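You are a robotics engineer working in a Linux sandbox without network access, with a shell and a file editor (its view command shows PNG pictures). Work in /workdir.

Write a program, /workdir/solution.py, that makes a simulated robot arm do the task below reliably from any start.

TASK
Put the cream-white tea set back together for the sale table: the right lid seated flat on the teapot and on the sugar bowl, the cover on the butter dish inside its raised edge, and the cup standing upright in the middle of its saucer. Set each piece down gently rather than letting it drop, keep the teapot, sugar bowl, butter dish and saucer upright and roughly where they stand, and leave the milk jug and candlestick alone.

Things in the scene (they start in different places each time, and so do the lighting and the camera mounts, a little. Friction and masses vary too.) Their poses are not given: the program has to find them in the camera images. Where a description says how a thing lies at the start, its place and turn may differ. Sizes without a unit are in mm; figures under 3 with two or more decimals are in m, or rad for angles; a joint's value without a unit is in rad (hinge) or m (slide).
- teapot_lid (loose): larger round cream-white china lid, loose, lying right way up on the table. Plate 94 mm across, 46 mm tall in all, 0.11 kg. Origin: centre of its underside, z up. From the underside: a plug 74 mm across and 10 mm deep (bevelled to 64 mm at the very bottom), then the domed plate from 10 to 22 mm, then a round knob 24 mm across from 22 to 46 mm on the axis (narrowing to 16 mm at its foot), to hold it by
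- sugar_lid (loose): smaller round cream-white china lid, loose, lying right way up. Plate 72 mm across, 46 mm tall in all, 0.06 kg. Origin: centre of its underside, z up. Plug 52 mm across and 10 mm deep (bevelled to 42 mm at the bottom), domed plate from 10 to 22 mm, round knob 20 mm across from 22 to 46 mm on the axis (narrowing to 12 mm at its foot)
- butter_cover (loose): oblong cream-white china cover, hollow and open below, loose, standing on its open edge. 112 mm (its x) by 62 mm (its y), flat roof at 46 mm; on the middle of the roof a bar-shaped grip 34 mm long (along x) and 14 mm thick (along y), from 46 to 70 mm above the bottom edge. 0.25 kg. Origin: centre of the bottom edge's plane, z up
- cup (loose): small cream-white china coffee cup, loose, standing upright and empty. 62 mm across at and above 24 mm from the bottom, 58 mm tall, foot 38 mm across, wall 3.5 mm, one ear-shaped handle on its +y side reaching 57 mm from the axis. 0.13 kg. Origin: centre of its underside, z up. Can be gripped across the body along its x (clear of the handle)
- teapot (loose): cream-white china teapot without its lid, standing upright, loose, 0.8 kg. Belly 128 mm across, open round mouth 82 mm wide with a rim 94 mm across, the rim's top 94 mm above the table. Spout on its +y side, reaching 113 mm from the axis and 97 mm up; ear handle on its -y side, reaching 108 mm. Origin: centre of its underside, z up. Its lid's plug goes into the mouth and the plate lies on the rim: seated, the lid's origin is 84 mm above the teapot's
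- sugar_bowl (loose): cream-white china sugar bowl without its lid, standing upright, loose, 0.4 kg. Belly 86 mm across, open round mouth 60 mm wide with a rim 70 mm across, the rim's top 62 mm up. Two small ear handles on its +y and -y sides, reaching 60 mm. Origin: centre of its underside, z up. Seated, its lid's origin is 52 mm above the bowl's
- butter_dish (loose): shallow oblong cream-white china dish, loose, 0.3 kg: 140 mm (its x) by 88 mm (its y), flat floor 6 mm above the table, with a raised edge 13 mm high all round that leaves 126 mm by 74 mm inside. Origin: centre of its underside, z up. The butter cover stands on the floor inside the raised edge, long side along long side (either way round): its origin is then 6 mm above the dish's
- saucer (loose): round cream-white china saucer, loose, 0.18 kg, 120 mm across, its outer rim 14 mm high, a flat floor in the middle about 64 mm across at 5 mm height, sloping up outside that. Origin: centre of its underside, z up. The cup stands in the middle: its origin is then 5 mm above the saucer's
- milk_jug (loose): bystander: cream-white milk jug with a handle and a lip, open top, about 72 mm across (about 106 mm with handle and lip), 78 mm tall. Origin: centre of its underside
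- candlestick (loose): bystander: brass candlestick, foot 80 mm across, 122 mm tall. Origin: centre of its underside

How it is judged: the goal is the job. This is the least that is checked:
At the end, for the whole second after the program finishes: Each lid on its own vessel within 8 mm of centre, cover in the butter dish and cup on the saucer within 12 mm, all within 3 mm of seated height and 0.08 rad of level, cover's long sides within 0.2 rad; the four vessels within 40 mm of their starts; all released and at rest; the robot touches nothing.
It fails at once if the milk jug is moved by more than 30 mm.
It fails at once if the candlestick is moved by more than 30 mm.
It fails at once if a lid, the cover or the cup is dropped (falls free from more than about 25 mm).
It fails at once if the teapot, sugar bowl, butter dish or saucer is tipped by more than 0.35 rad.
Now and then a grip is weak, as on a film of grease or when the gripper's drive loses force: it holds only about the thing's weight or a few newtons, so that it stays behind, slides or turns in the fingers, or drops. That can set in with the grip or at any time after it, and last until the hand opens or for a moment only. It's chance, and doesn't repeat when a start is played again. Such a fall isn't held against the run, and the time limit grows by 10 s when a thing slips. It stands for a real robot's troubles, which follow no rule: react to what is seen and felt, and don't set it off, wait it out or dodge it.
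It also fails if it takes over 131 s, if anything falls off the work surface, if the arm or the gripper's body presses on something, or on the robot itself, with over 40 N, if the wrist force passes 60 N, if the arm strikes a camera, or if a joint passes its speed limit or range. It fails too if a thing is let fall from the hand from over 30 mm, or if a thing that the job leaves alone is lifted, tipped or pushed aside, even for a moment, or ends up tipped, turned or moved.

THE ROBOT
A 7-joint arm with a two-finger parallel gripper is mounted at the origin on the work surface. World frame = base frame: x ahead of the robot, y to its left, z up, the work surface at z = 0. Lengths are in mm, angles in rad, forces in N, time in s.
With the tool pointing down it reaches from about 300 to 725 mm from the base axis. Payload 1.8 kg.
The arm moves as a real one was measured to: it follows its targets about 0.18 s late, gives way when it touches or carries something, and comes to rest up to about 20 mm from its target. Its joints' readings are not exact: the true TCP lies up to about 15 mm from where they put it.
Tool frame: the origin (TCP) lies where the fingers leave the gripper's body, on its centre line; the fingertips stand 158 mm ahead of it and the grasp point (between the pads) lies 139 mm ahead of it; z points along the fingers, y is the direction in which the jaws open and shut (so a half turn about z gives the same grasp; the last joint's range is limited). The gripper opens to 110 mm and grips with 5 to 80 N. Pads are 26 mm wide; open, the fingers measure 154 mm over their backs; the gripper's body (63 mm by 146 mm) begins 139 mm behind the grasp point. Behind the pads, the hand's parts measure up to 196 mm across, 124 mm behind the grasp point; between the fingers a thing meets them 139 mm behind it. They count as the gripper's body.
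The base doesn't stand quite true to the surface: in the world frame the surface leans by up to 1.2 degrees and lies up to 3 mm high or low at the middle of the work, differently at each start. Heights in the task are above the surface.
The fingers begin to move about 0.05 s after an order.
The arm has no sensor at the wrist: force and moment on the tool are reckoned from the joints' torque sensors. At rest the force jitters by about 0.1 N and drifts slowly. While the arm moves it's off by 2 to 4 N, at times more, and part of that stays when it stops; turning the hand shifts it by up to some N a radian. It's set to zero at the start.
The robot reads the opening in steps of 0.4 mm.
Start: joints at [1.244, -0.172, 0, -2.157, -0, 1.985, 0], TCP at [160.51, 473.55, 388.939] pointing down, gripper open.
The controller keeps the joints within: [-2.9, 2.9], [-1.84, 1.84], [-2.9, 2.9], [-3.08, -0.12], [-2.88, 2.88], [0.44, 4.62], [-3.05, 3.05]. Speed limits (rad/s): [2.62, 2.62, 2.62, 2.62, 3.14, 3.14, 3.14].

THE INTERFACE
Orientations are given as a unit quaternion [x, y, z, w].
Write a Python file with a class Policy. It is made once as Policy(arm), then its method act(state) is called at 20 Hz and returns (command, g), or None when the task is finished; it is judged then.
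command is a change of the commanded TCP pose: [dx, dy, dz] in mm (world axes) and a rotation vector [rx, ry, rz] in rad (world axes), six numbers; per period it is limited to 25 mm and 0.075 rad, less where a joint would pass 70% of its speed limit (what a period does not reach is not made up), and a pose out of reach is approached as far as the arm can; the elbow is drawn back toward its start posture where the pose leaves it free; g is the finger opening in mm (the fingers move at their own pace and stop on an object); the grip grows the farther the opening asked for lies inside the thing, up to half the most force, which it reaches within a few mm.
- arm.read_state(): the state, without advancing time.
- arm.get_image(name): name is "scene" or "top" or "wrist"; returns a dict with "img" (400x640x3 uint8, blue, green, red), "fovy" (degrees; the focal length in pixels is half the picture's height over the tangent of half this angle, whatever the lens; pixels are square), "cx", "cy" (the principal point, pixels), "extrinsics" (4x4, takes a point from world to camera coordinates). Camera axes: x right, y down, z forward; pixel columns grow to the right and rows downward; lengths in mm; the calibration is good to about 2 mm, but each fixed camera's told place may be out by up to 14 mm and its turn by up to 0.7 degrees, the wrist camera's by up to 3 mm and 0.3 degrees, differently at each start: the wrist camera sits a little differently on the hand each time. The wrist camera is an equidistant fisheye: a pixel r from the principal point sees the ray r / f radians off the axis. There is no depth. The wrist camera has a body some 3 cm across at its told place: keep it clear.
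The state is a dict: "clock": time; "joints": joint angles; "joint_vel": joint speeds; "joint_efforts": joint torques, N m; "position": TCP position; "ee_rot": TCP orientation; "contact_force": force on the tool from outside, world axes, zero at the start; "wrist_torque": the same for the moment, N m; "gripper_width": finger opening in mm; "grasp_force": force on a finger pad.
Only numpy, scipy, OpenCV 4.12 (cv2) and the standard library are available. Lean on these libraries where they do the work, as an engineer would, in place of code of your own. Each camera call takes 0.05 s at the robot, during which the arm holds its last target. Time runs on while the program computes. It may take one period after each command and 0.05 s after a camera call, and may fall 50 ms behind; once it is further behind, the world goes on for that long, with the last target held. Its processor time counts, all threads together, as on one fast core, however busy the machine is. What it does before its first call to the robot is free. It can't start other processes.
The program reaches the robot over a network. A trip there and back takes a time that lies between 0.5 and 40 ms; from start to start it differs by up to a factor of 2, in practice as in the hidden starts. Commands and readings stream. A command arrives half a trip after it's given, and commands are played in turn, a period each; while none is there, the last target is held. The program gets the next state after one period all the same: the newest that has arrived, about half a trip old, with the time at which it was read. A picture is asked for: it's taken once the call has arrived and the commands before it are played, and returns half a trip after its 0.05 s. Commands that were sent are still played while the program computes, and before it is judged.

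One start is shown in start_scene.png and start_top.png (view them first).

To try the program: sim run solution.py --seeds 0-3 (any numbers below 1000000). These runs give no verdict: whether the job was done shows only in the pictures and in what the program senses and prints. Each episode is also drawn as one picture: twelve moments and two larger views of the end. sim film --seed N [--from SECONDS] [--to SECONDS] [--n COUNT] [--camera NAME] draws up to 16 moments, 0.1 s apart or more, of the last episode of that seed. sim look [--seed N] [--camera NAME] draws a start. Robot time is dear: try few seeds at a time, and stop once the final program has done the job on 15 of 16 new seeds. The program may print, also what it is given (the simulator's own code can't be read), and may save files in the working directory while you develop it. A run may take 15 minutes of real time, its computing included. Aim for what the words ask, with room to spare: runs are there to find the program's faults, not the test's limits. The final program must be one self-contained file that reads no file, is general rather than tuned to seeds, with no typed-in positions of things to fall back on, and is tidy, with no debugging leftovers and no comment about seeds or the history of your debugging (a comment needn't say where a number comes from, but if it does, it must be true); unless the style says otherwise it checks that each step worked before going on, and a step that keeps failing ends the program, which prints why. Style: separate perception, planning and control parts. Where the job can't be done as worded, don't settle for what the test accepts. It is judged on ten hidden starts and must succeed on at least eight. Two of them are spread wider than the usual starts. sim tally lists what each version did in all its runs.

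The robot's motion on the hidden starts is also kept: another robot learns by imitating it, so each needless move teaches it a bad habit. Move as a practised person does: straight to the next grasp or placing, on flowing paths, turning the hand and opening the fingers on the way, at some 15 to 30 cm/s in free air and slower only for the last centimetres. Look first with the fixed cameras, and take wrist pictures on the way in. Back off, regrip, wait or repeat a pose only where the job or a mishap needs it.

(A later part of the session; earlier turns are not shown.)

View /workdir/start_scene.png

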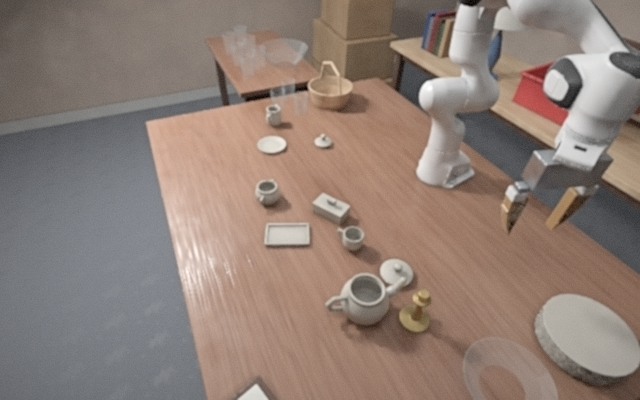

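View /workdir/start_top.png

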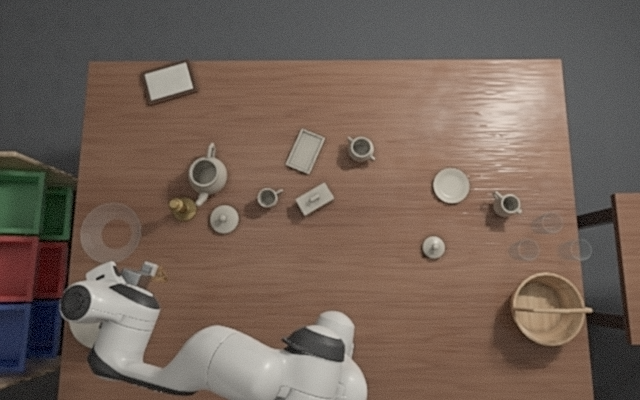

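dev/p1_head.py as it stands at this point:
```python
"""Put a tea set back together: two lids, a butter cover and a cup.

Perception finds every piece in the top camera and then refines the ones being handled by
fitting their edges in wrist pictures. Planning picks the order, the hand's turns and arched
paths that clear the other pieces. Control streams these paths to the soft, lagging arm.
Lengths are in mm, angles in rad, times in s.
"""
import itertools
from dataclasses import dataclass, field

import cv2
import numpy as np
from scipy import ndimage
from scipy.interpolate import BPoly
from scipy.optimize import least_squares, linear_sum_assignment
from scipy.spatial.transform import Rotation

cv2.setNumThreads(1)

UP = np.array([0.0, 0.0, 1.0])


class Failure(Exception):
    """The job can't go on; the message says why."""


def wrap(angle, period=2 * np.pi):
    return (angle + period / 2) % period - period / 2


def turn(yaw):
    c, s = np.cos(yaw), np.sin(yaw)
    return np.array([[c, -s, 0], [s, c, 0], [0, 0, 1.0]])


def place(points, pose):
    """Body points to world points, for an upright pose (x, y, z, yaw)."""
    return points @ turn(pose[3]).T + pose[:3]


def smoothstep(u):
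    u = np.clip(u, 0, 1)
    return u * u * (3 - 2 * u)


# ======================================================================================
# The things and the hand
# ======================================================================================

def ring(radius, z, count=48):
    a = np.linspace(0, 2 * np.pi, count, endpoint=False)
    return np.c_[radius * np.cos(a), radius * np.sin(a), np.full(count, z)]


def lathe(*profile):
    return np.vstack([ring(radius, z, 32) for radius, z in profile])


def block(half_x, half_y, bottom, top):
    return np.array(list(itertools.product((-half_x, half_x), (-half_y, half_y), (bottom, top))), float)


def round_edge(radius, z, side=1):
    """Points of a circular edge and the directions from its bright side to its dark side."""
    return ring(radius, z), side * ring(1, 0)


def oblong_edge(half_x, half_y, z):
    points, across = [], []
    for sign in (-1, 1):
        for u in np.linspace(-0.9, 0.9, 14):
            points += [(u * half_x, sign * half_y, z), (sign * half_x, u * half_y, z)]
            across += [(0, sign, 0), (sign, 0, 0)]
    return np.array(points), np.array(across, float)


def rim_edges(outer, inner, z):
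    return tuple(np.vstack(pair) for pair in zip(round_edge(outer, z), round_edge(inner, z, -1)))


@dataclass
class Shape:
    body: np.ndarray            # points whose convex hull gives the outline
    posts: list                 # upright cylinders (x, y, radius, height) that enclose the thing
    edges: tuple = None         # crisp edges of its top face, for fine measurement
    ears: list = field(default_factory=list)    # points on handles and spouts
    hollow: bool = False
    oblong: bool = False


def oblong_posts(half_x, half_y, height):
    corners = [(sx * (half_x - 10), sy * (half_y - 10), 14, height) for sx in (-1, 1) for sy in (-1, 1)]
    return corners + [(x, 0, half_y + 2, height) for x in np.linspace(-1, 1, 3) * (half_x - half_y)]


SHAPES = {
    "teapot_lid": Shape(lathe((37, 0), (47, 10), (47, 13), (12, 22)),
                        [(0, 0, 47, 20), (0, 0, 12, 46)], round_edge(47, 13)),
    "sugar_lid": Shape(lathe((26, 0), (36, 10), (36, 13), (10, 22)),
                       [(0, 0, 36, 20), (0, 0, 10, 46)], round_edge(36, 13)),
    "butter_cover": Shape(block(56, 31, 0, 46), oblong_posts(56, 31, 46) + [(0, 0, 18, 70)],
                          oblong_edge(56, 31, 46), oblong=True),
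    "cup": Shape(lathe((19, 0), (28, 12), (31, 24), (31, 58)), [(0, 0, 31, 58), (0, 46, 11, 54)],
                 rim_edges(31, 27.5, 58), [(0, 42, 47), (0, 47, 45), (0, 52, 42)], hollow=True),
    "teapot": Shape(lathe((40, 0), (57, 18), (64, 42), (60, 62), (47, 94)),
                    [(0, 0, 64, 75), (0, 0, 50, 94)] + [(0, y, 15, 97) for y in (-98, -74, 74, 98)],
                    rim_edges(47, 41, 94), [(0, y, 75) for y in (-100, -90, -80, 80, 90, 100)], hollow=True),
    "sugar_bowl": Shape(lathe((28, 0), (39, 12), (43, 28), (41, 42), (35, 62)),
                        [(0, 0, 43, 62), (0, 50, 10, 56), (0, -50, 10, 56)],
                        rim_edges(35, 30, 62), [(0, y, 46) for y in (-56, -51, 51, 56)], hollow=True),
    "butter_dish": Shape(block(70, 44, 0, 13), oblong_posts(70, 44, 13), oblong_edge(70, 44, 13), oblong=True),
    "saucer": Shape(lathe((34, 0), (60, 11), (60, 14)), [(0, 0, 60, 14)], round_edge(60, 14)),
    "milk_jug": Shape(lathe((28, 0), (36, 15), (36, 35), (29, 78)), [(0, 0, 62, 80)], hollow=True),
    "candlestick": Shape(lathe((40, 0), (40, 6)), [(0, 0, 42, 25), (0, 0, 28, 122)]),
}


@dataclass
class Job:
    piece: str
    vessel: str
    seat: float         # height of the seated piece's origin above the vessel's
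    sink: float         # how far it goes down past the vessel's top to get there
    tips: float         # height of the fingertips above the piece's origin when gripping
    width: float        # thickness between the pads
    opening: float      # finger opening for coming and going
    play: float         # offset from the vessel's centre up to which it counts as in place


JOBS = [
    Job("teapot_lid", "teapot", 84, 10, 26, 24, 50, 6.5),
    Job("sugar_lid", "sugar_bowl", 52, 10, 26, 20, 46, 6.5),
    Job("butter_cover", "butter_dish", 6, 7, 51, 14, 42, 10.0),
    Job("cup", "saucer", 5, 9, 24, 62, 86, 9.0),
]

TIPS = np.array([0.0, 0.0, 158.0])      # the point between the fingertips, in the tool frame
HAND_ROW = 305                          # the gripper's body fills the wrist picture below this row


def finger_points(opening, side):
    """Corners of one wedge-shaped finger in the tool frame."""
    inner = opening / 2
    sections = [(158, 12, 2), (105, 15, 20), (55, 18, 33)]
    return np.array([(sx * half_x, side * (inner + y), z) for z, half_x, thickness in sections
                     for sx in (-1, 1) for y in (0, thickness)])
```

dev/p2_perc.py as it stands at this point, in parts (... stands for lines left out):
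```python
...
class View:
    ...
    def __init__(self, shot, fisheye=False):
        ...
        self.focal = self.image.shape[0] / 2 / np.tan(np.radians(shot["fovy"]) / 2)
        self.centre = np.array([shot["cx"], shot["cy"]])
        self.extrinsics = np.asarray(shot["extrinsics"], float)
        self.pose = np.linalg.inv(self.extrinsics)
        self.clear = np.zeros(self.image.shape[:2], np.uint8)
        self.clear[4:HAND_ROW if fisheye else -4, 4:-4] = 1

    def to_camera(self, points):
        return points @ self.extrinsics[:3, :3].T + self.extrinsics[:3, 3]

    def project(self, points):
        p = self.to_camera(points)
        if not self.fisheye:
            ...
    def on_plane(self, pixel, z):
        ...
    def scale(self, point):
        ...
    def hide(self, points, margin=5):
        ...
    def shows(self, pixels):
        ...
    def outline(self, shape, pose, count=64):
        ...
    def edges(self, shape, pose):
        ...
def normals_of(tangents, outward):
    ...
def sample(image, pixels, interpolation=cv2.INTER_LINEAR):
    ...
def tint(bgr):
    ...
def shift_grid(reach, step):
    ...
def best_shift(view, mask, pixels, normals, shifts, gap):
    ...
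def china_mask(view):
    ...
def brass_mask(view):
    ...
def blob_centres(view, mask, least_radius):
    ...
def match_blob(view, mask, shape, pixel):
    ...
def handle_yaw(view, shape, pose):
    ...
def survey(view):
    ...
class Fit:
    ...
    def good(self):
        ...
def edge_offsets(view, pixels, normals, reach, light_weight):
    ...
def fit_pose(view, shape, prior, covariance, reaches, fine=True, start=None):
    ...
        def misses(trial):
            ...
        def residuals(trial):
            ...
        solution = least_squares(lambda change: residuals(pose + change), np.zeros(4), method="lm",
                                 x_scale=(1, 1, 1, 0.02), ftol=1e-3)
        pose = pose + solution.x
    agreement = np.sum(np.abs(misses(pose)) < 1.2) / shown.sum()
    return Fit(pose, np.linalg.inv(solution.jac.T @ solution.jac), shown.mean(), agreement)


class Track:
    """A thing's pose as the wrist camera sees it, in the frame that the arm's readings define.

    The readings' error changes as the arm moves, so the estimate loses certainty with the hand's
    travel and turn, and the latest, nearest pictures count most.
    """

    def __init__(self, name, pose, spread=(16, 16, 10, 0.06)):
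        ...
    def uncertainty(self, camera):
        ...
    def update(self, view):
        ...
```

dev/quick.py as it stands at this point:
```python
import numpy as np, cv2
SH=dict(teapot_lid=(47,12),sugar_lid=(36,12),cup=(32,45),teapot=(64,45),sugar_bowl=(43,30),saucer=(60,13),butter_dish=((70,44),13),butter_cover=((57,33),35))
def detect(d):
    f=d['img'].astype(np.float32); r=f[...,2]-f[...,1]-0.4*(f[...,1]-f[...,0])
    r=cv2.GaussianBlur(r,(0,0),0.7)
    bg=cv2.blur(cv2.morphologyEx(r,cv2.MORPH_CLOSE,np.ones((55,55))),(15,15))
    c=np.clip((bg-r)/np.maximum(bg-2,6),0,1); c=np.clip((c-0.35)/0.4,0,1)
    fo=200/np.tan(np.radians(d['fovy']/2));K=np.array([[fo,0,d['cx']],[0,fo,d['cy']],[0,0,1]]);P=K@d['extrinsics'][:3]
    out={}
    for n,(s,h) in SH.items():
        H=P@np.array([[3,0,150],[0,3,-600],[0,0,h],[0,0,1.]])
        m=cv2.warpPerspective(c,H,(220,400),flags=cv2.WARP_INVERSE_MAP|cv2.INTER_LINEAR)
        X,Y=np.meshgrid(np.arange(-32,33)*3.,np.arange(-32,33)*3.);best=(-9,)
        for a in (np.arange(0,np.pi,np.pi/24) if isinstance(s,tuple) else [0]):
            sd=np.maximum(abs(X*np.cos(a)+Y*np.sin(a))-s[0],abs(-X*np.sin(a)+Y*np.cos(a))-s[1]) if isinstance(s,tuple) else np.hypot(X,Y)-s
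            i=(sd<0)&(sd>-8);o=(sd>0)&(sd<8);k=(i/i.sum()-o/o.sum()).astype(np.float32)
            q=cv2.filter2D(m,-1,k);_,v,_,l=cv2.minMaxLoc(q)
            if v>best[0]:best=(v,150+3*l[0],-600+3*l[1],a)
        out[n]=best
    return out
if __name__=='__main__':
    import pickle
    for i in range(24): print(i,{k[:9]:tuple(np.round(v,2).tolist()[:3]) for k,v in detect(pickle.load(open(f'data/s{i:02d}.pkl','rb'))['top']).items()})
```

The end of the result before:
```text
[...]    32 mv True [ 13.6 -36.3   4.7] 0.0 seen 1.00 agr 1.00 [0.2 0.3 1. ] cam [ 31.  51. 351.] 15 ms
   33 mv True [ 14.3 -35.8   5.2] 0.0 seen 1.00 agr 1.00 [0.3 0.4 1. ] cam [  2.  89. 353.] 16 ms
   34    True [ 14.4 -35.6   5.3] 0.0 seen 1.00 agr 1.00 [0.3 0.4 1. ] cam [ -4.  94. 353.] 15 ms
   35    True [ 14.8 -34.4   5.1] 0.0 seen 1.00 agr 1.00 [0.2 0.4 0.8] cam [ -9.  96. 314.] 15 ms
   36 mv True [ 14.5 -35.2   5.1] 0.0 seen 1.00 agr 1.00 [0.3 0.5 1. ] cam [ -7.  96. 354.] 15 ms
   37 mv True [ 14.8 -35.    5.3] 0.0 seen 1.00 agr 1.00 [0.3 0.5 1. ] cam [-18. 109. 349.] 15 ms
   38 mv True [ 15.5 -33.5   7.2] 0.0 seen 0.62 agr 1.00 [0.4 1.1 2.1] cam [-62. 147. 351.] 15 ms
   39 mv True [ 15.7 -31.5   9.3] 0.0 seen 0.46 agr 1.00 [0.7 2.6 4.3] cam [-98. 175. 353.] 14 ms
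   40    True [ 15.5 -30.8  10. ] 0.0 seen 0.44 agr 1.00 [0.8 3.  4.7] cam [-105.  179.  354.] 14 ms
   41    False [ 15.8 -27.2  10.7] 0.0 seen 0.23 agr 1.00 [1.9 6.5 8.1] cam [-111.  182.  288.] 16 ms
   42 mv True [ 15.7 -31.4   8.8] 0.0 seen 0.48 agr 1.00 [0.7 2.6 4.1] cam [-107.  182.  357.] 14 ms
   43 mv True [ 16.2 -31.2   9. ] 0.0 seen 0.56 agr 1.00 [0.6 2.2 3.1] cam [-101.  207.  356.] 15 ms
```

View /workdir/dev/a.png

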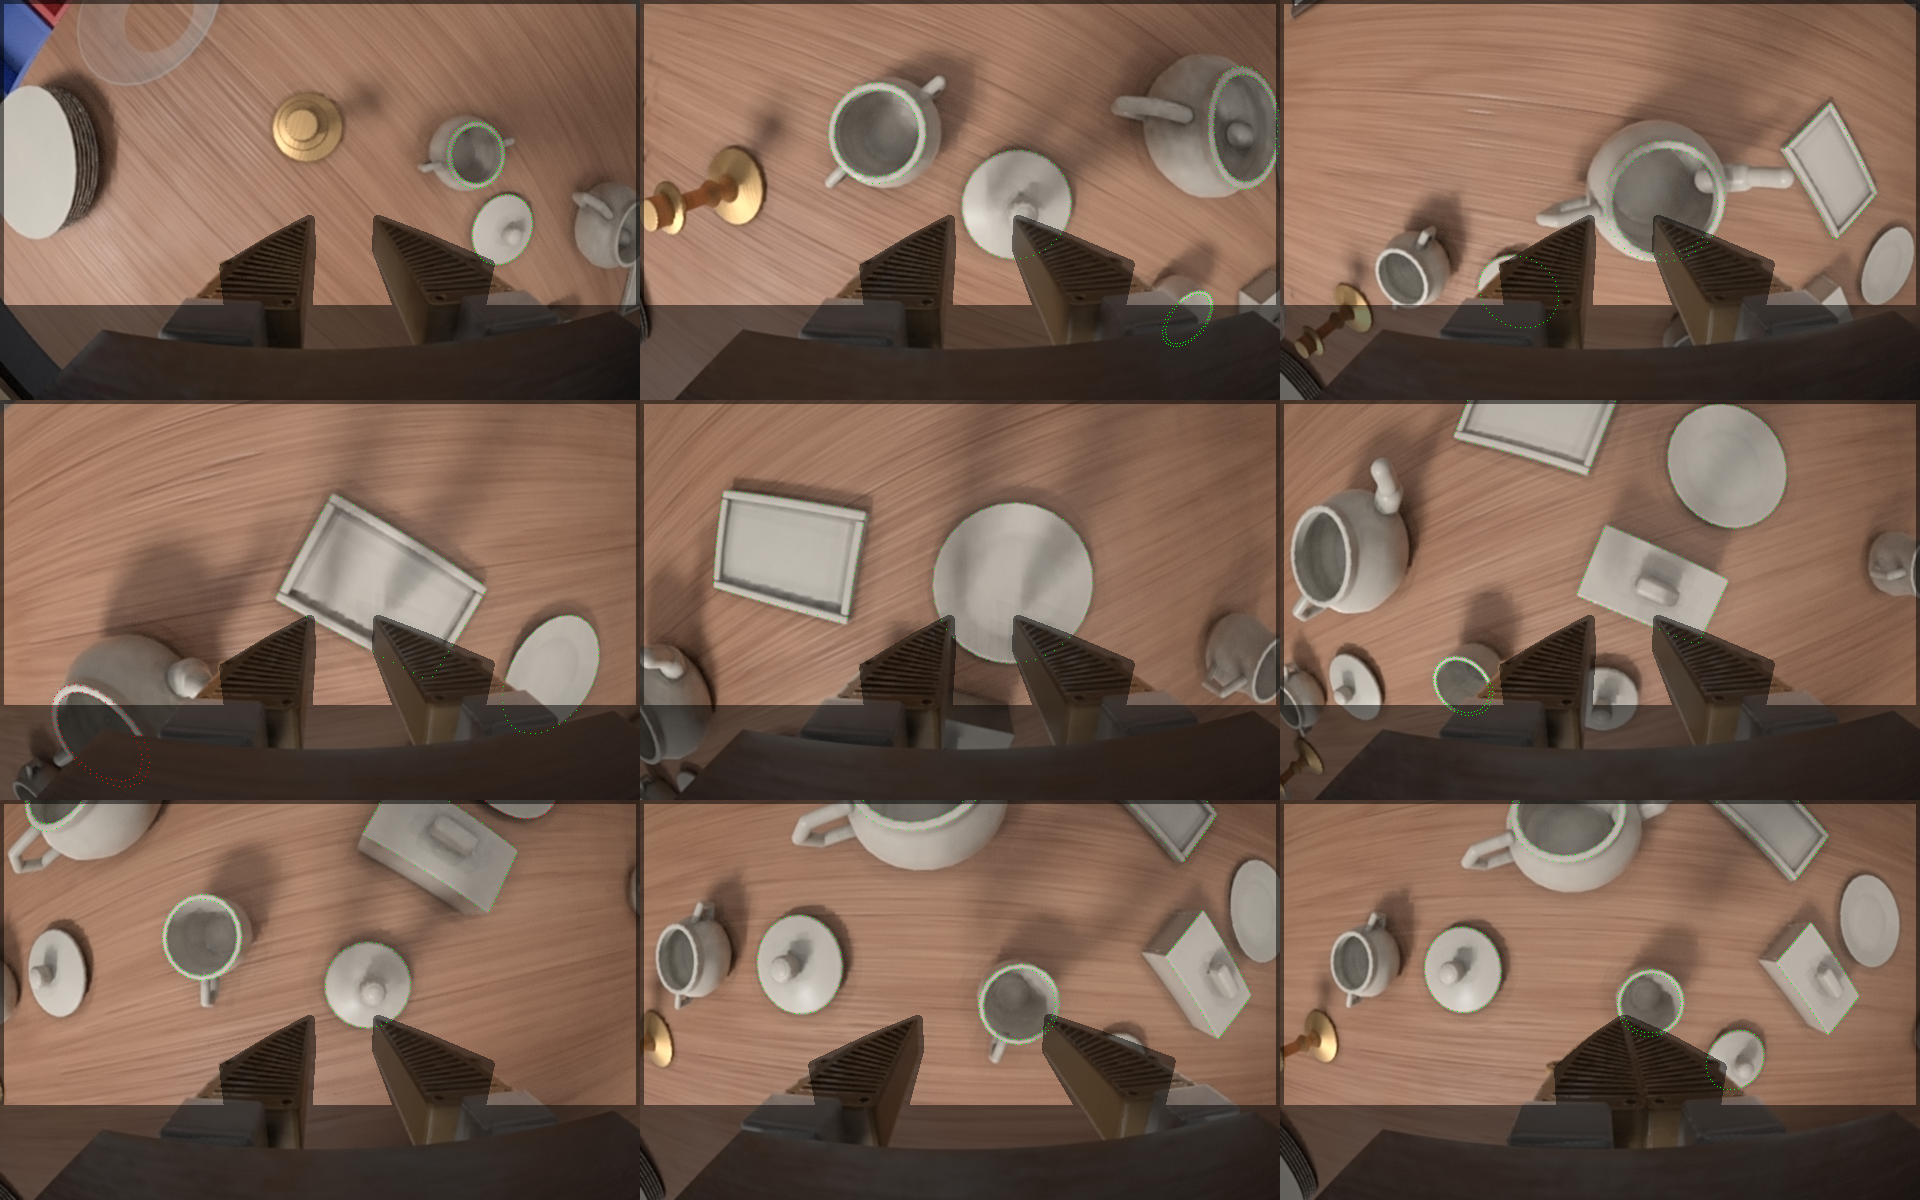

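```bash
cd /workdir/dev; python3 - <<'E'
s=open('p1_head.py').read()
s=s.replace("round_edge(47, 13)","round_edge(47, 15)").replace("round_edge(36, 13)","round_edge(36, 15)").replace("(47, 13)","(47, 15)").replace("(36, 13)","(36, 15)")
s=s.replace("import itertools\n","import copy\nimport itertools\nfrom collections import deque\n")
i=s.index("TIPS = ")
s=s[:i]+'''# The hand frame has its origin between the fingertips, x toward the wrist camera and z up the fingers.
FINGER_LENGTH = 158.0
TOOL_FROM_HAND = np.array([[1, 0, 0, 0], [0, -1, 0, 0], [0, 0, -1, FINGER_LENGTH], [0, 0, 0, 1.0]])
FINGER = [(0, 12, 3), (25, 13, 11), (53, 15, 20), (90, 17, 30), (130, 18, 36)]  # height, half width, thickness
HAND_ROW = 295      # the gripper's body fills the wrist picture below this row


def finger_corners(opening, side):
    return np.array([(x, side * (opening / 2 + y), z) for z, half_width, thickness in FINGER
                     for x in (-half_width, half_width) for y in (0, thickness)])


def finger_posts(opening):
    """Cylinders (x, y, radius, bottom) that enclose the fingers."""
    return np.array([(x, side * (opening + thickness) / 2, thickness / 2 + 4, bottom)
                     for (bottom, _, _), (_, half_width, thickness) in zip(FINGER, FINGER[1:])
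                     for side in (-1, 1) for x in (-0.55 * half_width, 0.55 * half_width)])


def hand_pose(state):
    tool = np.eye(4)
    tool[:3, :3] = Rotation.from_quat(state["ee_rot"]).as_matrix()
    tool[:3, 3] = state["position"]
    return tool @ TOOL_FROM_HAND


def transform(frame, points):
    return points @ frame[:3, :3].T + frame[:3, 3]


def transform_pose(frame, pose):
    """An upright pose seen from another, nearly upright frame."""
    return np.r_[transform(frame, pose[:3]), pose[3] + np.arctan2(frame[1, 0], frame[0, 0])]


'''
open('p1_head.py','w').write(s)

s=open('p2_perc.py').read()
s=s.replace("        return points @ self.extrinsics[:3, :3].T + self.extrinsics[:3, 3]\n","        return transform(self.extrinsics, points)\n")
s=s.replace('''    def to_camera(self''','''    def in_frame(self, frame):
        """The same picture, for points given in another frame."""
        other = copy.copy(self)
        other.extrinsics = self.extrinsics @ frame
        other.pose = np.linalg.inv(other.extrinsics)
        return other

    def to_camera(self''')
i=s.index("class Track:")
s=s[:i]+'''def locate(view, shape, prior, covariance):
    """Find a shape in a wrist picture near a prior pose: first by its outline, then by its fine edges."""
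    _, pixels, normals = view.outline(shape, prior, 48)
    spread = np.sqrt(covariance[0, 0] + covariance[1, 1])
    start = prior
    if spread > 7:
        reach = 2.2 * spread * view.scale(prior[:3])
        shift, _ = best_shift(view, china_mask(view), pixels, normals, shift_grid(reach, 3), 4)
        per_mm = (view.project(prior[:3] + np.eye(3)[:2]) - view.project(prior[:3])).T
        start = prior + np.r_[np.linalg.solve(per_mm, shift), 0, 0]
        start = fit_pose(view, shape, prior, covariance, (8, 4), fine=False, start=start).pose
    return fit_pose(view, shape, prior, covariance, (6, 3, 2), start=start)


def variances(*spreads):
    return np.diag(np.square(spreads, dtype=float))


@dataclass
class Sighting:
    pose: np.ndarray
    covariance: np.ndarray
    camera: np.ndarray      # pose of the wrist camera that made it


class World:
    """Where the things are, in the frame that the arm's own readings define.

    The joint readings are off, so a thing seems to shift as the hand travels. Most of that is a
    small turn between the hand and its direction of travel, the skew, which is learnt from
    successive sightings; the rest is covered by trusting the latest, nearest pictures most.
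    """

    def __init__(self, layout):
        self.layout = layout        # poses as the top camera tells them
        self.sightings = {}
        self.anchors = {}           # name: (place in the layout, wrist camera's place minus that)
        self.skew = np.zeros(3)     # rotation vector, in axes that turn with the arm about its base
        self.skew_covariance = variances(0.02, 0.02, 0.01)

    def correction(self, point):
        """What to add to a point of the top camera's layout, interpolated from the things seen by both."""
        if not self.anchors:
            return np.zeros(3)
        places, offsets = map(np.array, zip(*self.anchors.values()))
        kernel = lambda a, b: 1 + (a[:, :2] - places[:, :2].mean(0)) @ (b[:, :2] - places[:, :2].mean(0)).T / 700 ** 2
        weights = np.linalg.solve(kernel(places, places) + 0.01 * np.eye(len(places)), offsets)
        return (kernel(point[None], places) @ weights)[0]

    def shift_per_skew(self, sighting, camera_place):
        middle = camera_place + sighting.camera[:3, 3]
        axes = turn(np.arctan2(middle[1], middle[0]))
        return np.cross(axes.T, camera_place - sighting.camera[:3, 3]).T

    def pose(self, name, camera_place=None):
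        """Best pose of a thing, as it will seem with the wrist camera at a given place."""
        if name not in self.sightings:
            return self.layout[name] + np.r_[self.correction(self.layout[name][:3]), 0]
        sighting = self.sightings[name]
        if camera_place is None:
            return sighting.pose.copy()
        return sighting.pose + np.r_[self.shift_per_skew(sighting, camera_place) @ self.skew, 0]

    def covariance(self, name, camera):
        if name not in self.sightings:
            return variances(10, 10, 8, 0.06) if self.anchors else variances(17, 17, 11, 0.06)
        sighting = self.sightings[name]
        travel = np.linalg.norm(camera[:3, 3] - sighting.camera[:3, 3])
        swing = np.linalg.norm(camera[:3, 0] - sighting.camera[:3, 0])
        drift = 0.6 + 0.015 * travel + 2.5 * swing
        return sighting.covariance + variances(drift, drift, drift, 0.003 * drift)

    def observe(self, name, view):
        """Take in a wrist picture of a thing; tells whether it was recognised."""
        shape, prior = SHAPES[name], self.pose(name, view.pose[:3, 3])
        least_seen = 0.25 if name in self.sightings else 0.5
        if view.shows(view.project(place(shape.edges[0], prior))).mean() < least_seen:
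            return False
        covariance = self.covariance(name, view.pose)
        fit = locate(view, shape, prior, covariance)
        if not fit.good or fit.seen < least_seen:
            return False
        if name in self.sightings and fit.seen > 0.5:
            lever = self.shift_per_skew(self.sightings[name], view.pose[:3, 3])
            noise = self.sightings[name].covariance[:3, :3] + fit.covariance[:3, :3] + 0.3 * covariance[:3, :3]
            gain = self.skew_covariance @ lever.T @ np.linalg.inv(lever @ self.skew_covariance @ lever.T + noise)
            self.skew += gain @ (fit.pose - prior)[:3]
            self.skew_covariance += variances(0.001, 0.001, 0.001) - gain @ lever @ self.skew_covariance
        self.sightings[name] = Sighting(fit.pose, fit.covariance, view.pose)
        if name in self.layout:
            self.anchors[name] = (self.layout[name][:3], (fit.pose - self.layout[name])[:3])
        return True

    def moved(self, name, pose, covariance, camera):
        """A piece is no longer where the top camera saw it."""
        self.layout.pop(name, None)
        self.sightings[name] = Sighting(pose, covariance, camera)

    def posts(self, without=()):
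        """Cylinders (x, y, radius, top) that enclose the things."""
        rows = []
        for name, shape in SHAPES.items():
            if name not in without:
                posts = np.array(shape.posts, float)
                tops = place(posts[:, [0, 1, 3]], self.pose(name))
                rows.append(np.c_[tops[:, :2], posts[:, 2], tops[:, 2]])
        return np.vstack(rows)


'''
open('p2_perc.py','w').write(s)
E
cat > p3_plan.py <<'E'
# ======================================================================================
# Planning
# ======================================================================================

SIDE_GAP, TOP_GAP = 15.0, 18.0      # room left beside and above things on the way
TOP_SPEED, TURN_RATE = 270.0, 1.1
ACCELERATION, BRAKING, CORNERING = 700.0, 260.0, 800.0
INNER_REACH = 320.0
WRIST_RANGE = 2.55                  # most turn of the hand from pointing its camera away from the base


def gaps(probes, spots, yaws, posts):
    """Level gaps [spot, probe, post] between cylinders carried by the hand and cylinders on the table."""
    centres = (spots[:, 0] + 1j * spots[:, 1])[:, None] + np.exp(1j * yaws)[:, None] * (probes[:, 0] + 1j * probes[:, 1])
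    return np.abs(centres[..., None] - (posts[:, 0] + 1j * posts[:, 1])) - probes[:, 2, None] - posts[:, 2]


def hand_turns(world, job, placing):
    """The hand's possible turns for gripping or placing a piece, and what each costs."""
    pose = world.pose(job.vessel if placing else job.piece)
    bearing = np.arctan2(pose[1], pose[0])
    shape = SHAPES[job.piece]
    if shape.oblong:
        skews = np.zeros(1)
    elif shape.ears and not placing:
        skews = np.linspace(-0.7, 0.7, 9)
    else:
        skews = np.linspace(0, np.pi, 16, endpoint=False)
    skews = np.tile(skews, 2)
    square = pose[3] if shape.oblong else pose[3] + np.pi / 2
    yaws = bearing + wrap(square + skews + np.repeat([0, np.pi], len(skews) // 2) - bearing)
    tips = pose[2] + job.tips + placing * job.seat
    probes, posts = finger_posts(job.opening), world.posts(without=(job.piece, job.vessel) if placing else (job.piece,))
    room = np.maximum(gaps(probes, np.tile(pose[:2], (len(yaws), 1)), yaws, posts),
                      tips + probes[:, 3, None] - posts[:, 3]).min((1, 2))
    costs = 0.02 * np.maximum(20 - room, 0) ** 2 + 0.1 * (yaws - bearing) ** 2
    costs += 1000 * np.maximum(np.abs(yaws - bearing) - WRIST_RANGE, 0)
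    if shape.ears and not placing:
        costs += 2 * skews ** 2
    return pose[:2], yaws, costs


def choose_job(world, jobs, here, yaw):
    """The next job and the hand's turns for it, on the cheapest round through all that are left."""
    stops = {(job.piece, placing): hand_turns(world, job, placing) for job in jobs for placing in (False, True)}
    best = None
    for order in itertools.permutations(jobs):
        chain = [(here[:2], np.array([yaw]), np.zeros(1))]
        chain += [stops[job.piece, placing] for job in order for placing in (False, True)]
        to_go, choices = np.zeros(len(chain[-1][1])), []
        for leg in range(len(chain) - 2, -1, -1):
            (start, start_yaws, _), (end, end_yaws, end_costs) = chain[leg], chain[leg + 1]
            distance = np.linalg.norm(end - start)
            swing = np.abs(end_yaws - start_yaws[:, None])
            cost = np.maximum(distance / 220, swing / 0.7) + 0.4 * swing + end_costs + to_go
            if leg % 2:     # carrying: the camera should not trail, or the hand hides the vessel
                heading = np.arctan2(*(end - start)[::-1])
                cost = cost + 2.0 * np.maximum(0.2 - np.cos(end_yaws - heading), 0) ** 2
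            to_go = cost.min(1)
            choices.insert(0, cost.argmin(1))
        if best is None or to_go[0] < best[0]:
            grip = choices[0][0]
            best = (to_go[0], order[0], chain[1][1][grip], chain[2][1][choices[1][grip]])
    return best[1:]


class Path:
    """Poses of the hand (x, y, z, yaw) in time, as fast as the limits on speed and cornering allow."""

    def __init__(self, poses, creep=0.0, creep_length=0.0):
        lengths = np.linalg.norm(np.diff(poses, axis=0) * (1, 1, 1, 10), axis=1)
        along = np.r_[0, np.cumsum(lengths + 1e-6)]
        at = np.linspace(0, along[-1], max(int(along[-1] / 2), 5))
        step = at[1]
        self.poses = ndimage.gaussian_filter1d(np.column_stack([np.interp(at, along, axis) for axis in poses.T]),
                                               1.0, axis=0, mode="nearest")
        self.poses[[0, -1]] = poses[[0, -1]]
        slope = np.gradient(self.poses, step, axis=0)
        bend = np.linalg.norm(np.gradient(slope, step, axis=0) * (1, 1, 1, 200), axis=1)
        self.left = at[-1] - at
        speed = np.minimum.reduce([
            np.full(len(at), TOP_SPEED),
            TURN_RATE / (np.abs(slope[:, 3]) + 1e-9),
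            np.sqrt(CORNERING / (bend + 1e-9)),
            np.sqrt(creep ** 2 + 2 * BRAKING * np.maximum(self.left - creep_length, 0))])
        speed[0] = 0
        reach = 2 * ACCELERATION * at
        speed = np.sqrt(np.minimum(np.minimum.accumulate(speed ** 2 - reach) + reach,
                                   np.minimum.accumulate((speed ** 2 + reach)[::-1])[::-1] - reach).clip(0))
        self.times = np.r_[0, np.cumsum(2 * step / (speed[1:] + speed[:-1]))]
        self.duration = self.times[-1]

    def at(self, time):
        return np.array([np.interp(time, self.times, axis) for axis in self.poses.T])

    def remaining(self, time):
        return np.interp(time, self.times, self.left)


def arch(start, goal, probes, posts, rise, drop):
    """Poses along the lowest arch that leaves and arrives vertically and clears all the posts."""
    def ground_track(progress):
        spots = start[:2] + progress[:, None] * (goal - start)[:2]
        radii = np.linalg.norm(spots, axis=1)
        bulge = max(min(INNER_REACH, radii[0], radii[-1]) - radii.min(), 0) * np.sin(np.pi * progress)
        yaws = start[3] + (goal - start)[3] * smoothstep(progress / 0.95)
        return spots * (1 + bulge / radii)[:, None], yaws

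    u = np.linspace(0, 1, 81)
    basis = BPoly(np.eye(6)[:, None], [0, 1])(u)
    spots, yaws = ground_track(basis @ (0, 0, 0.15, 0.85, 1, 1))
    near = np.linalg.norm(spots[::4, None] - posts[:, :2], axis=2).min(0) < 170
    posts = posts[near]
    gap = gaps(probes, spots, yaws, posts)
    wanted = np.clip(np.minimum(gap[0], gap[-1]) - 2, 4, SIDE_GAP)
    floor = np.where(gap < wanted, posts[:, 3] + TOP_GAP - probes[:, 3, None], -np.inf).max((1, 2), initial=-np.inf)

    span = np.linalg.norm((goal - start)[:2])
    least = np.clip(0.15 * span, 8, 40)
    extras = np.array([0, 10, 20, 35, 50, 70, 100, 140])
    lift_off, touch_down = max(start[2] + rise, floor[0]), max(goal[2] + drop, floor[-1])
    high_start = rise == 0 and lift_off > touch_down + least
    profiles = []
    for a, b, up, down in itertools.product((0, 20, 45, 90), (0, 20, 45, 90), extras, extras):
        z0, z1, up, down = lift_off + a, touch_down + b, up + (0 if high_start else least), down + least
        profiles.append((z0, z0 + 0.6 * up, z0 + up, z1 + down, z1 + 0.6 * down, z1))
    heights = np.array(profiles) @ basis.T
    lengths = np.hypot(np.diff(heights), np.linalg.norm(np.diff(spots, axis=0), axis=1)).sum(1)
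    costs = lengths + heights[:, 0] + heights[:, -1] + 0.5 * heights.mean(1) + 100 * (floor - heights).clip(0).max(1)
    return np.vstack([start, np.c_[spots, heights[costs.argmin()], yaws], goal])


E
cat > p4_ctrl.py <<'E'
# ======================================================================================
# Control
# ======================================================================================

PERIOD = 0.05
LINKS = [(0, 333, 0), (0, 0, -1), (0, 316, 1), (82.5, 0, 1), (-82.5, 384, -1), (0, 0, 1), (88, 0, 1)]  # a, d, twist
FLANGE, FLANGE_TO_TIPS = 107.0, 83.5 + FINGER_LENGTH

# A model of how the arm follows its targets: a delay, a lag, springs and dry friction in the joints.
DELAY, LAG = 0.11, 0.10
JOINT_STIFFNESS = np.diag([40, 30, 50, 25, 35, 25, 10.0])
FLANGE_STIFFNESS = np.diag([400, 400, 400, 15, 15, 15.0])
JOINT_FRICTION = np.array([0.25, 0.8, 0.2, 0.7, 0.5, 0.65, 0.38])


def jacobians(joints):
    """Jacobians of the flange and of the fingertips, in m and rad."""
    frame, axes, origins = np.eye(4), [], []
    for (a, d, twist), angle in zip(LINKS, joints):
        c, s, ct = np.cos(angle), np.sin(angle), 1 - abs(twist)
        frame = frame @ [[c, -s, 0, a], [s * ct, c * ct, -twist, -d * twist],
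                         [s * twist, c * twist, ct, d * ct], [0, 0, 0, 1]]
        axes.append(frame[:3, 2])
        origins.append(frame[:3, 3])
    return [np.c_[np.cross(axes, origins[-1] + length * axes[-1] - np.array(origins)) / 1000, axes].T
            for length in (FLANGE, FLANGE + FLANGE_TO_TIPS)]


class Servo:
    """Makes the fingertips follow a reference (x, y, z, yaw) with the hand pointing down.

    The arm is compared with how it would follow if it only lagged. What differs, from friction,
    sag or load, is fed back; the push that each joint needs against its friction is fed forward.
    """

    UNITS = np.array([1000, 1000, 1000, 1, 1, 1.0])
    GAIN = np.array([0.3, 0.3, 0.3, 0.1, 0.1, 0.2])
    INTEGRAL_GAIN = np.array([2.2, 2.2, 2.2, 1.0, 1.0, 1.8])
    MOST_TRIM = np.array([30, 30, 30, 0.06, 0.06, 0.08])

    def __init__(self, state):
        hand = hand_pose(state)
        self.reference = np.r_[hand[:3, 3], np.arctan2(hand[1, 0], hand[0, 0])]
        self.expected = self.reference.copy()
        self.history = deque([(state["clock"], self.reference.copy())], maxlen=20)
        self.clock = state["clock"]
        self.position, self.rotation = np.array(state["position"]), Rotation.from_quat(state["ee_rot"])
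        self.trim, self.push, self.error = np.zeros(6), np.zeros(6), np.zeros(6)
        self.feedback = np.zeros(6)
        self.yielding = False       # hold the feedback, so that contact can guide the hand
        self.state, self.hand = state, hand

    def sense(self, state):
        self.state, self.hand = state, hand_pose(state)
        elapsed, self.clock = state["clock"] - self.clock, state["clock"]
        times, references = map(np.array, zip(*self.history))
        for time in self.clock - elapsed * np.array([0.75, 0.25]):
            delayed = np.array([np.interp(time - DELAY, times, axis) for axis in references.T])
            self.expected += (delayed - self.expected) * (1 - np.exp(-elapsed / 2 / LAG))
        self.error = np.r_[self.expected[:3] - self.hand[:3, 3],
                           Rotation.from_matrix(turn(self.expected[3]) @ self.hand[:3, :3].T).as_rotvec()]
        if not self.yielding:
            self.trim += self.INTEGRAL_GAIN * self.error * min(elapsed, 0.15)
            self.trim = np.clip(self.trim, -self.MOST_TRIM, self.MOST_TRIM)
            self.feedback = self.trim + self.GAIN * self.error

    def friction_push(self, velocity):
        flange, tips = jacobians(self.state["joints"])
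        joint_speeds = np.linalg.pinv(tips) @ (np.r_[velocity[:3], 0, 0, velocity[3]] / self.UNITS)
        torques = JOINT_FRICTION * np.tanh(joint_speeds / 0.025)
        return self.UNITS * (tips @ np.linalg.solve(JOINT_STIFFNESS + flange.T @ FLANGE_STIFFNESS @ flange, torques))

    def step(self, reference):
        """The change of the commanded tool pose that follows a new reference."""
        velocity = (reference - self.reference) / max(self.clock - self.history[-1][0], PERIOD)
        self.reference = reference.copy()
        self.history.append((self.clock, self.reference))
        self.push += 0.6 * (self.friction_push(velocity) - self.push)
        offset = self.feedback + self.push
        rotation = Rotation.from_rotvec(offset[3:]) * Rotation.from_matrix(turn(reference[3]) @ TOOL_FROM_HAND[:3, :3])
        position = reference[:3] + offset[:3] - rotation.apply(TOOL_FROM_HAND[:3, 3])
        shift, twist = position - self.position, (rotation * self.rotation.inv()).as_rotvec()
        shift *= 24 / max(np.linalg.norm(shift), 24)
        twist *= 0.072 / max(np.linalg.norm(twist), 0.072)
        self.position, self.rotation = self.position + shift, Rotation.from_rotvec(twist) * self.rotation
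        return np.r_[shift, twist]

    def settle_here(self):
        """Take the place where contact has stopped the hand as the reference, and stop pressing."""
        here = np.r_[self.hand[:3, 3], self.reference[3]]
        self.reference, self.expected = here, here.copy()
        self.history = deque([(self.clock, here)], maxlen=20)


E
cat > p5_task.py <<'E'
# ======================================================================================
# The task
# ======================================================================================

class Setback(Exception):
    """A step did not work and may be tried again."""


class Policy:
    ATTEMPTS = 4

    def __init__(self, arm):
        self.arm = arm
        self.servo = self.world = self.mount = None
        self.opening = 110.0
        self.held = None            # the job whose piece is in the fingers
        self.grip = None            # that piece's pose in the hand frame
        self.grip_width = 0.0
        self.script = self.run()

    def act(self, state):
        if self.servo is None:
            self.servo = Servo(state)
        self.servo.sense(state)
        try:
            reference = next(self.script)
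        except StopIteration:
            print("The tea set is together.")
            return None
        except Failure as failure:
            print(f"Giving up: {failure}.")
            return None
        return self.servo.step(reference), self.opening

    def run(self):
        self.mount = np.linalg.inv(self.servo.hand) @ View(self.arm.get_image("wrist"), fisheye=True).pose
        self.world = World(survey(View(self.arm.get_image("top"))))
        yield self.servo.reference
        jobs = list(JOBS)
        while jobs:
            job, grip_yaw, place_yaw = choose_job(self.world, jobs, self.servo.reference, self.servo.reference[3])
            try:
                yield from self.pick(job, grip_yaw)
                yield from self.put(job, place_yaw)
            except Setback as s:
                print(s)
                for _ in range(20): yield self.servo.reference
                self.look()
                raise Failure(s)
            jobs.remove(job)
        yield from self.follow(Path(np.array([self.servo.reference, self.servo.reference + (0, 0, 70, 0)])))
        yield from self.wait(0.3)

    # ---- looking ---------------------------------------------------------------------

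    def look(self):
        """A wrist picture with the fingers masked, and the hand's pose when it was taken."""
        view = View(self.arm.get_image("wrist"), fisheye=True)
        hand = view.pose @ np.linalg.inv(self.mount)
        for side in (-1, 1):
            view.hide(transform(hand, finger_corners(self.servo.state["gripper_width"], side)), 3)
        return view, hand

    def camera_place(self, hand_goal):
        return place(self.mount[:3, 3], hand_goal)

    def aim(self, name, offset, yaw):
        """The hand's goal, given in relation to a thing, allowing for how that will seem from there."""
        goal = np.r_[self.world.pose(name)[:3] + offset, yaw]
        return np.r_[self.world.pose(name, self.camera_place(goal))[:3] + offset, yaw]

    def sure_of(self, name, goal):
        """Whether a thing has been seen well, and from near enough, to move to a goal at it."""
        camera = np.eye(4)
        camera[:3, :3], camera[:3, 3] = turn(goal[3]) @ self.mount[:3, :3], self.camera_place(goal)
        return np.trace(self.world.covariance(name, camera)[:2, :2]) < 2 * 4.5 ** 2

    # ---- moving ----------------------------------------------------------------------

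    def wait(self, duration):
        end = self.servo.clock + duration
        while self.servo.clock < end:
            yield self.servo.reference

    def follow(self, path, goal=None, watch=None, gate=0.0, tolerance=0.0):
        """Move along a path whose end tracks goal(). watch(time, left) runs each period and may end the move.

        The last stretch, of length gate, is only entered once the hand is within tolerance of its line.
        """
        time, pace, clock, held_up = 0.0, 1.0, self.servo.clock - PERIOD, 0.0
        shifts = np.zeros((2, 4))
        while time < path.duration:
            elapsed, clock = min(self.servo.clock - clock, 0.15), self.servo.clock
            wanted = goal() - path.poses[-1] if goal else np.zeros(4)
            miss = np.linalg.norm((wanted - shifts[1])[:2] + self.servo.error[:2])
            lining_up = gate < path.remaining(time) < gate + 14 and miss > tolerance and held_up < 2
            held_up += elapsed * lining_up
            pace += 0.6 * ((not lining_up) - pace)
            time += pace * elapsed
            blend = 1 - np.exp(-elapsed / 0.09)
            shifts[0] += blend * (wanted - shifts[0])
            shifts[1] += blend * (shifts[0] - shifts[1])
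            yield path.at(time) + shifts[1] * smoothstep((path.left[0] - path.remaining(time)) / (0.5 * path.left[0]))
            if watch and watch(path.duration - time, path.remaining(time)):
                return True
        return False

    def move_fingers(self, opening, speed):
        while self.opening != opening:
            self.opening += np.clip(opening - self.opening, -speed * PERIOD, speed * PERIOD)
            self.opening = opening if abs(opening - self.opening) < 0.01 else self.opening
            yield self.servo.reference

    # ---- gripping --------------------------------------------------------------------

    def pick(self, job, yaw):
        world, servo, shape = self.world, self.servo, SHAPES[job.piece]
        turned = yaw - world.pose(job.piece)[3]

        def goal():
            return self.aim(job.piece, job.tips * UP, world.pose(job.piece)[3] + turned if shape.oblong else yaw)

        sink = max(post[3] for post in shape.posts) - job.tips
        probes = np.vstack([finger_posts(job.opening), finger_posts(min(self.opening, 86))])
        start = servo.reference
        rise = 0 if start[2] > 180 else self.clearing
        path = Path(arch(start, goal(), probes, world.posts(), rise, sink + 14))
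        pictures = [left for left in (330, 220, 130, 75) if left < path.left[0] - 15] + [sink + 12]

        def watch(_, left):
            if servo.hand[2, 3] > start[2] + rise - 5 or not rise:
                self.opening = job.opening
            if pictures and left < pictures[0]:
                while pictures and left < pictures[0]:
                    pictures.pop(0)
                view, _ = self.look()
                world.observe(job.piece, view)
                world.observe(job.vessel, view)
            if left < sink + 4 and not self.sure_of(job.piece, goal()):
                raise Setback(f"the {job.piece} is not where it was expected")

        yield from self.follow(path, goal, watch, sink - 6, 4.0)
        yield from self.wait(0.1)
        yield from self.move_fingers(job.width + 8, 100)
        servo.yielding = True
        yield from self.move_fingers(job.width - 12, 70)
        for _ in range(12):
            if servo.state["grasp_force"] > 20:
                break
            yield servo.reference
        self.grip_width = servo.state["gripper_width"]
        servo.yielding = False
        if abs(self.grip_width - job.width) > 5:
            raise Setback(f"the fingers closed to {self.grip_width:.0f} mm on the {job.piece}")
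        self.held = job
        self.grip = transform_pose(np.linalg.inv(servo.hand), world.pose(job.piece, transform(servo.hand, self.mount[:3, 3])))
        self.grip[1] = 0

    def check_grip(self, view, hand):
        """Measure the held piece in a wrist picture, and mask it there."""
        shape = SHAPES[self.held.piece]
        fit = fit_pose(view.in_frame(hand), shape, self.grip, variances(3, 3, 2.5, 0.05), (7, 3, 2))
        if fit.good:
            self.grip = fit.pose
        view.hide(transform(hand, place(shape.body, self.grip)))
        return fit.good

    # ---- placing ---------------------------------------------------------------------

    def put(self, job, yaw):
        world, servo, shape = self.world, self.servo, SHAPES[job.piece]
        overrun = 16.0

        def seated():
            hand_yaw = yaw
            if shape.oblong:
                hand_yaw += wrap(world.pose(job.vessel)[3] - self.grip[3] - yaw, np.pi)
            return self.aim(job.vessel, job.seat * UP - turn(hand_yaw) @ self.grip[:3], hand_yaw)

        def goal():
            return seated() - (0, 0, overrun, 0)

        posts = np.array(shape.posts, float)
        bottoms = place(posts[:, :3] * (1, 1, 0), self.grip)
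        probes = np.vstack([finger_posts(job.width), np.c_[bottoms[:, :2], posts[:, 2], bottoms[:, 2]]])
        path = Path(arch(servo.reference, goal(), probes, world.posts(without=(job.piece,)), 14, overrun + job.sink + 20),
                    creep=35, creep_length=overrun + job.sink)
        entry = overrun + job.sink
        pictures = [entry + left for left in (200, 125, 75, 35) if entry + left < path.left[0] - 25]
        recent = deque(maxlen=5)

        def watch(_, left):
            if servo.state["gripper_width"] < self.grip_width - 5:
                raise Setback(f"the {job.piece} slipped out")
            if pictures and left < pictures[0]:
                while pictures and left < pictures[0]:
                    pictures.pop(0)
                view, hand = self.look()
                self.check_grip(view, hand)
                world.observe(job.vessel, view)
            if left > entry:
                return False
            height = servo.hand[2, 3] - seated()[2]
            servo.yielding = servo.yielding or height < job.sink + 2
            recent.append((servo.clock, servo.hand[2, 3]))
            sinking = (recent[0][1] - recent[-1][1]) / max(recent[-1][0] - recent[0][0], PERIOD)
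            return len(recent) == 5 and sinking < 10 and servo.error[2] < -3

        touched = yield from self.follow(path, goal, watch, entry - 4, 2.0)
        for _ in range(10):
            if touched:
                break
            yield servo.reference
            touched = watch(0, 0)
        miss = servo.hand[:3, 3] - seated()[:3]
        print(job.piece, "touched", touched, "miss", miss.round(1), "grip", self.grip.round(2), "skew", world.skew.round(3), servo.state["contact_force"].round(1), servo.clock)
        servo.settle_here()
        yield from self.move_fingers(job.opening, 120)
        yield servo.reference
        self.held = None
        view, hand = self.look()
        world.moved(job.piece, transform_pose(hand, self.grip), variances(3, 3, 3, 0.05), view.pose)
        ok = world.observe(job.piece, view)
        print("   after", ok, (world.pose(job.piece) - world.pose(job.vessel, view.pose[:3, 3]) - (0, 0, job.seat, 0)).round(2))
        self.clearing = max(post[3] for post in shape.posts) - job.tips + 8
        servo.settle_here()
        servo.yielding = False
E
cat > dbg_tail.py <<'E'


import pickle as _pk, time as _tm
_Base = Policy
_fit0 = fit_pose
_FITS = []
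def fit_pose(view, shape, prior, covariance, reaches, fine=True, start=None):
    f = _fit0(view, shape, prior, covariance, reaches, fine, start)
    if fine and view.fisheye:
        n = [k for k, v in SHAPES.items() if v is shape][0]
        _FITS.append(dict(name=n, k=_Arm.count - 1, prior=np.array(prior), pose=f.pose, seen=f.seen, agr=f.agreement, sd=np.sqrt(np.diag(f.covariance)), px=view.edges(shape, f.pose)[1], cam=view.pose[:3, 3]))
    return f
class _Arm:
    count = 0
    def __init__(s, arm): s.arm, s.shots, s.t, s.w = arm, [], 0, 0
    def get_image(s, n):
        d = s.arm.get_image(n); s.shots.append(dict(d, name=n, t=s.t, w=s.w)); _Arm.count = len(s.shots); return d
    def read_state(s): return s.arm.read_state()
class Policy(_Base):
    def __init__(s, arm):
        _FITS.clear(); super().__init__(_Arm(arm)); s.log = []
    def act(s, st):
        s.arm.t, s.arm.w = st['clock'], st['gripper_width']
        try: r = super().act(st)
        except Exception:
            import traceback; print(traceback.format_exc()); r = None
        v = s.servo
        s.log.append(dict(st=st, ref=v.reference.copy(), hand=v.hand.copy(), err=v.error.copy(), trim=v.trim.copy(), push=v.push.copy(), g=s.opening, y=v.yielding, held=s.held.piece if s.held else None))
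        if r is None or st['clock'] > 128:
            _pk.dump(dict(log=s.log, shots=s.arm.shots, fits=_FITS), open('/workdir/dev/runs/r%d.pkl' % _tm.time_ns(), 'wb')); return None
        return r
E
mkdir -p runs; cat > go.sh <<'E'
#!/bin/bash
# usage: go.sh first last
cd /workdir/dev; cat p1_head.py p2_perc.py p3_plan.py p4_ctrl.py p5_task.py > ../solution.py; cat ../solution.py dbg_tail.py > dbg.py
cd /workdir; for s in $(seq $1 ${2:-$1}); do sim run dev/dbg.py --seeds $s | grep -v '^1 run'; for f in dev/runs/r*.pkl; do [ -e $f ] && mv $f dev/runs/s$s.pkl; done; done
E
chmod +x go.sh; cat p1_head.py p2_perc.py p3_plan.py p4_ctrl.py p5_task.py > ../solution.py
cat > t_plan.py <<'E'
import sys,pickle,time;sys.path.insert(0,'..')
from solution import *
np.set_printoptions(precision=2,suppress=True,linewidth=200)
for i in (1,21):
    w=World(survey(View(pickle.load(open(f'data/s{i:02d}.pkl','rb'))['top'])))
    here=np.array([160,474,226,1.244]);jobs=list(JOBS)
    while jobs:
        t=time.time();j,a,b=choose_job(w,jobs,here,here[3]);t1=time.time()-t;jobs.remove(j)
        g=np.r_[w.pose(j.piece)[:3]+j.tips*UP,a];t=time.time()
        p=Path(arch(here,g,finger_posts(j.opening),w.posts(),0 if here[2]>180 else 28,35));t2=time.time()-t
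        h=np.r_[w.pose(j.vessel)[:3]+(j.tips+j.seat)*UP,b]
        pr=np.vstack([finger_posts(j.width),[[0,0,47,-j.tips]]])
        q=Path(arch(g,h,pr,w.posts((j.piece,)),14,30));here=h
        print(j.piece,g,h,'T',round(p.duration,2),round(q.duration,2),'zmax',p.poses[:,2].max().round(),q.poses[:,2].max().round(),round(t1,3),round(t2,3))
E
python3 t_plan.py
```

```text
teapot_lid [483.96 216.    26.     0.39] [625.46  95.61 110.     0.15] T 2.53 1.98 zmax 226.0 158.0 0.007 0.005
cup [467.16  16.47  24.    -0.09] [ 578.01 -277.7    29.      0.39] T 1.9 2.32 zmax 149.0 123.0 0.003 0.003
butter_cover [ 498.28 -173.4    51.      0.86] [ 681.99 -121.57   57.      0.9 ] T 1.72 1.75 zmax 97.0 103.0 0.002 0.003
sugar_lid [395.41 -94.19  26.     0.79] [496.81 338.28  78.     0.74] T 2.23 2.81 zmax 109.0 134.0 0.001 0.004
cup [420.92 384.46  24.     1.66] [660.49 231.73  29.     0.79] T 2.13 2.46 zmax 226.0 151.0 0.008 0.006
butter_cover [ 500.02 -138.56   51.      0.11] [ 644.79 -113.     57.      1.52] T 2.67 2.41 zmax 110.0 98.0 0.003 0.004
sugar_lid [501.29 -15.6   26.     0.98] [ 578.75 -404.79   78.      0.09] T 1.84 2.62 zmax 99.0 147.0 0.002 0.004
teapot_lid [ 469.43 -307.77   26.      0.  ] [603.48 426.15 110.     0.02] T 1.74 3.93 zmax 115.0 161.0 0.001 0.004
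```

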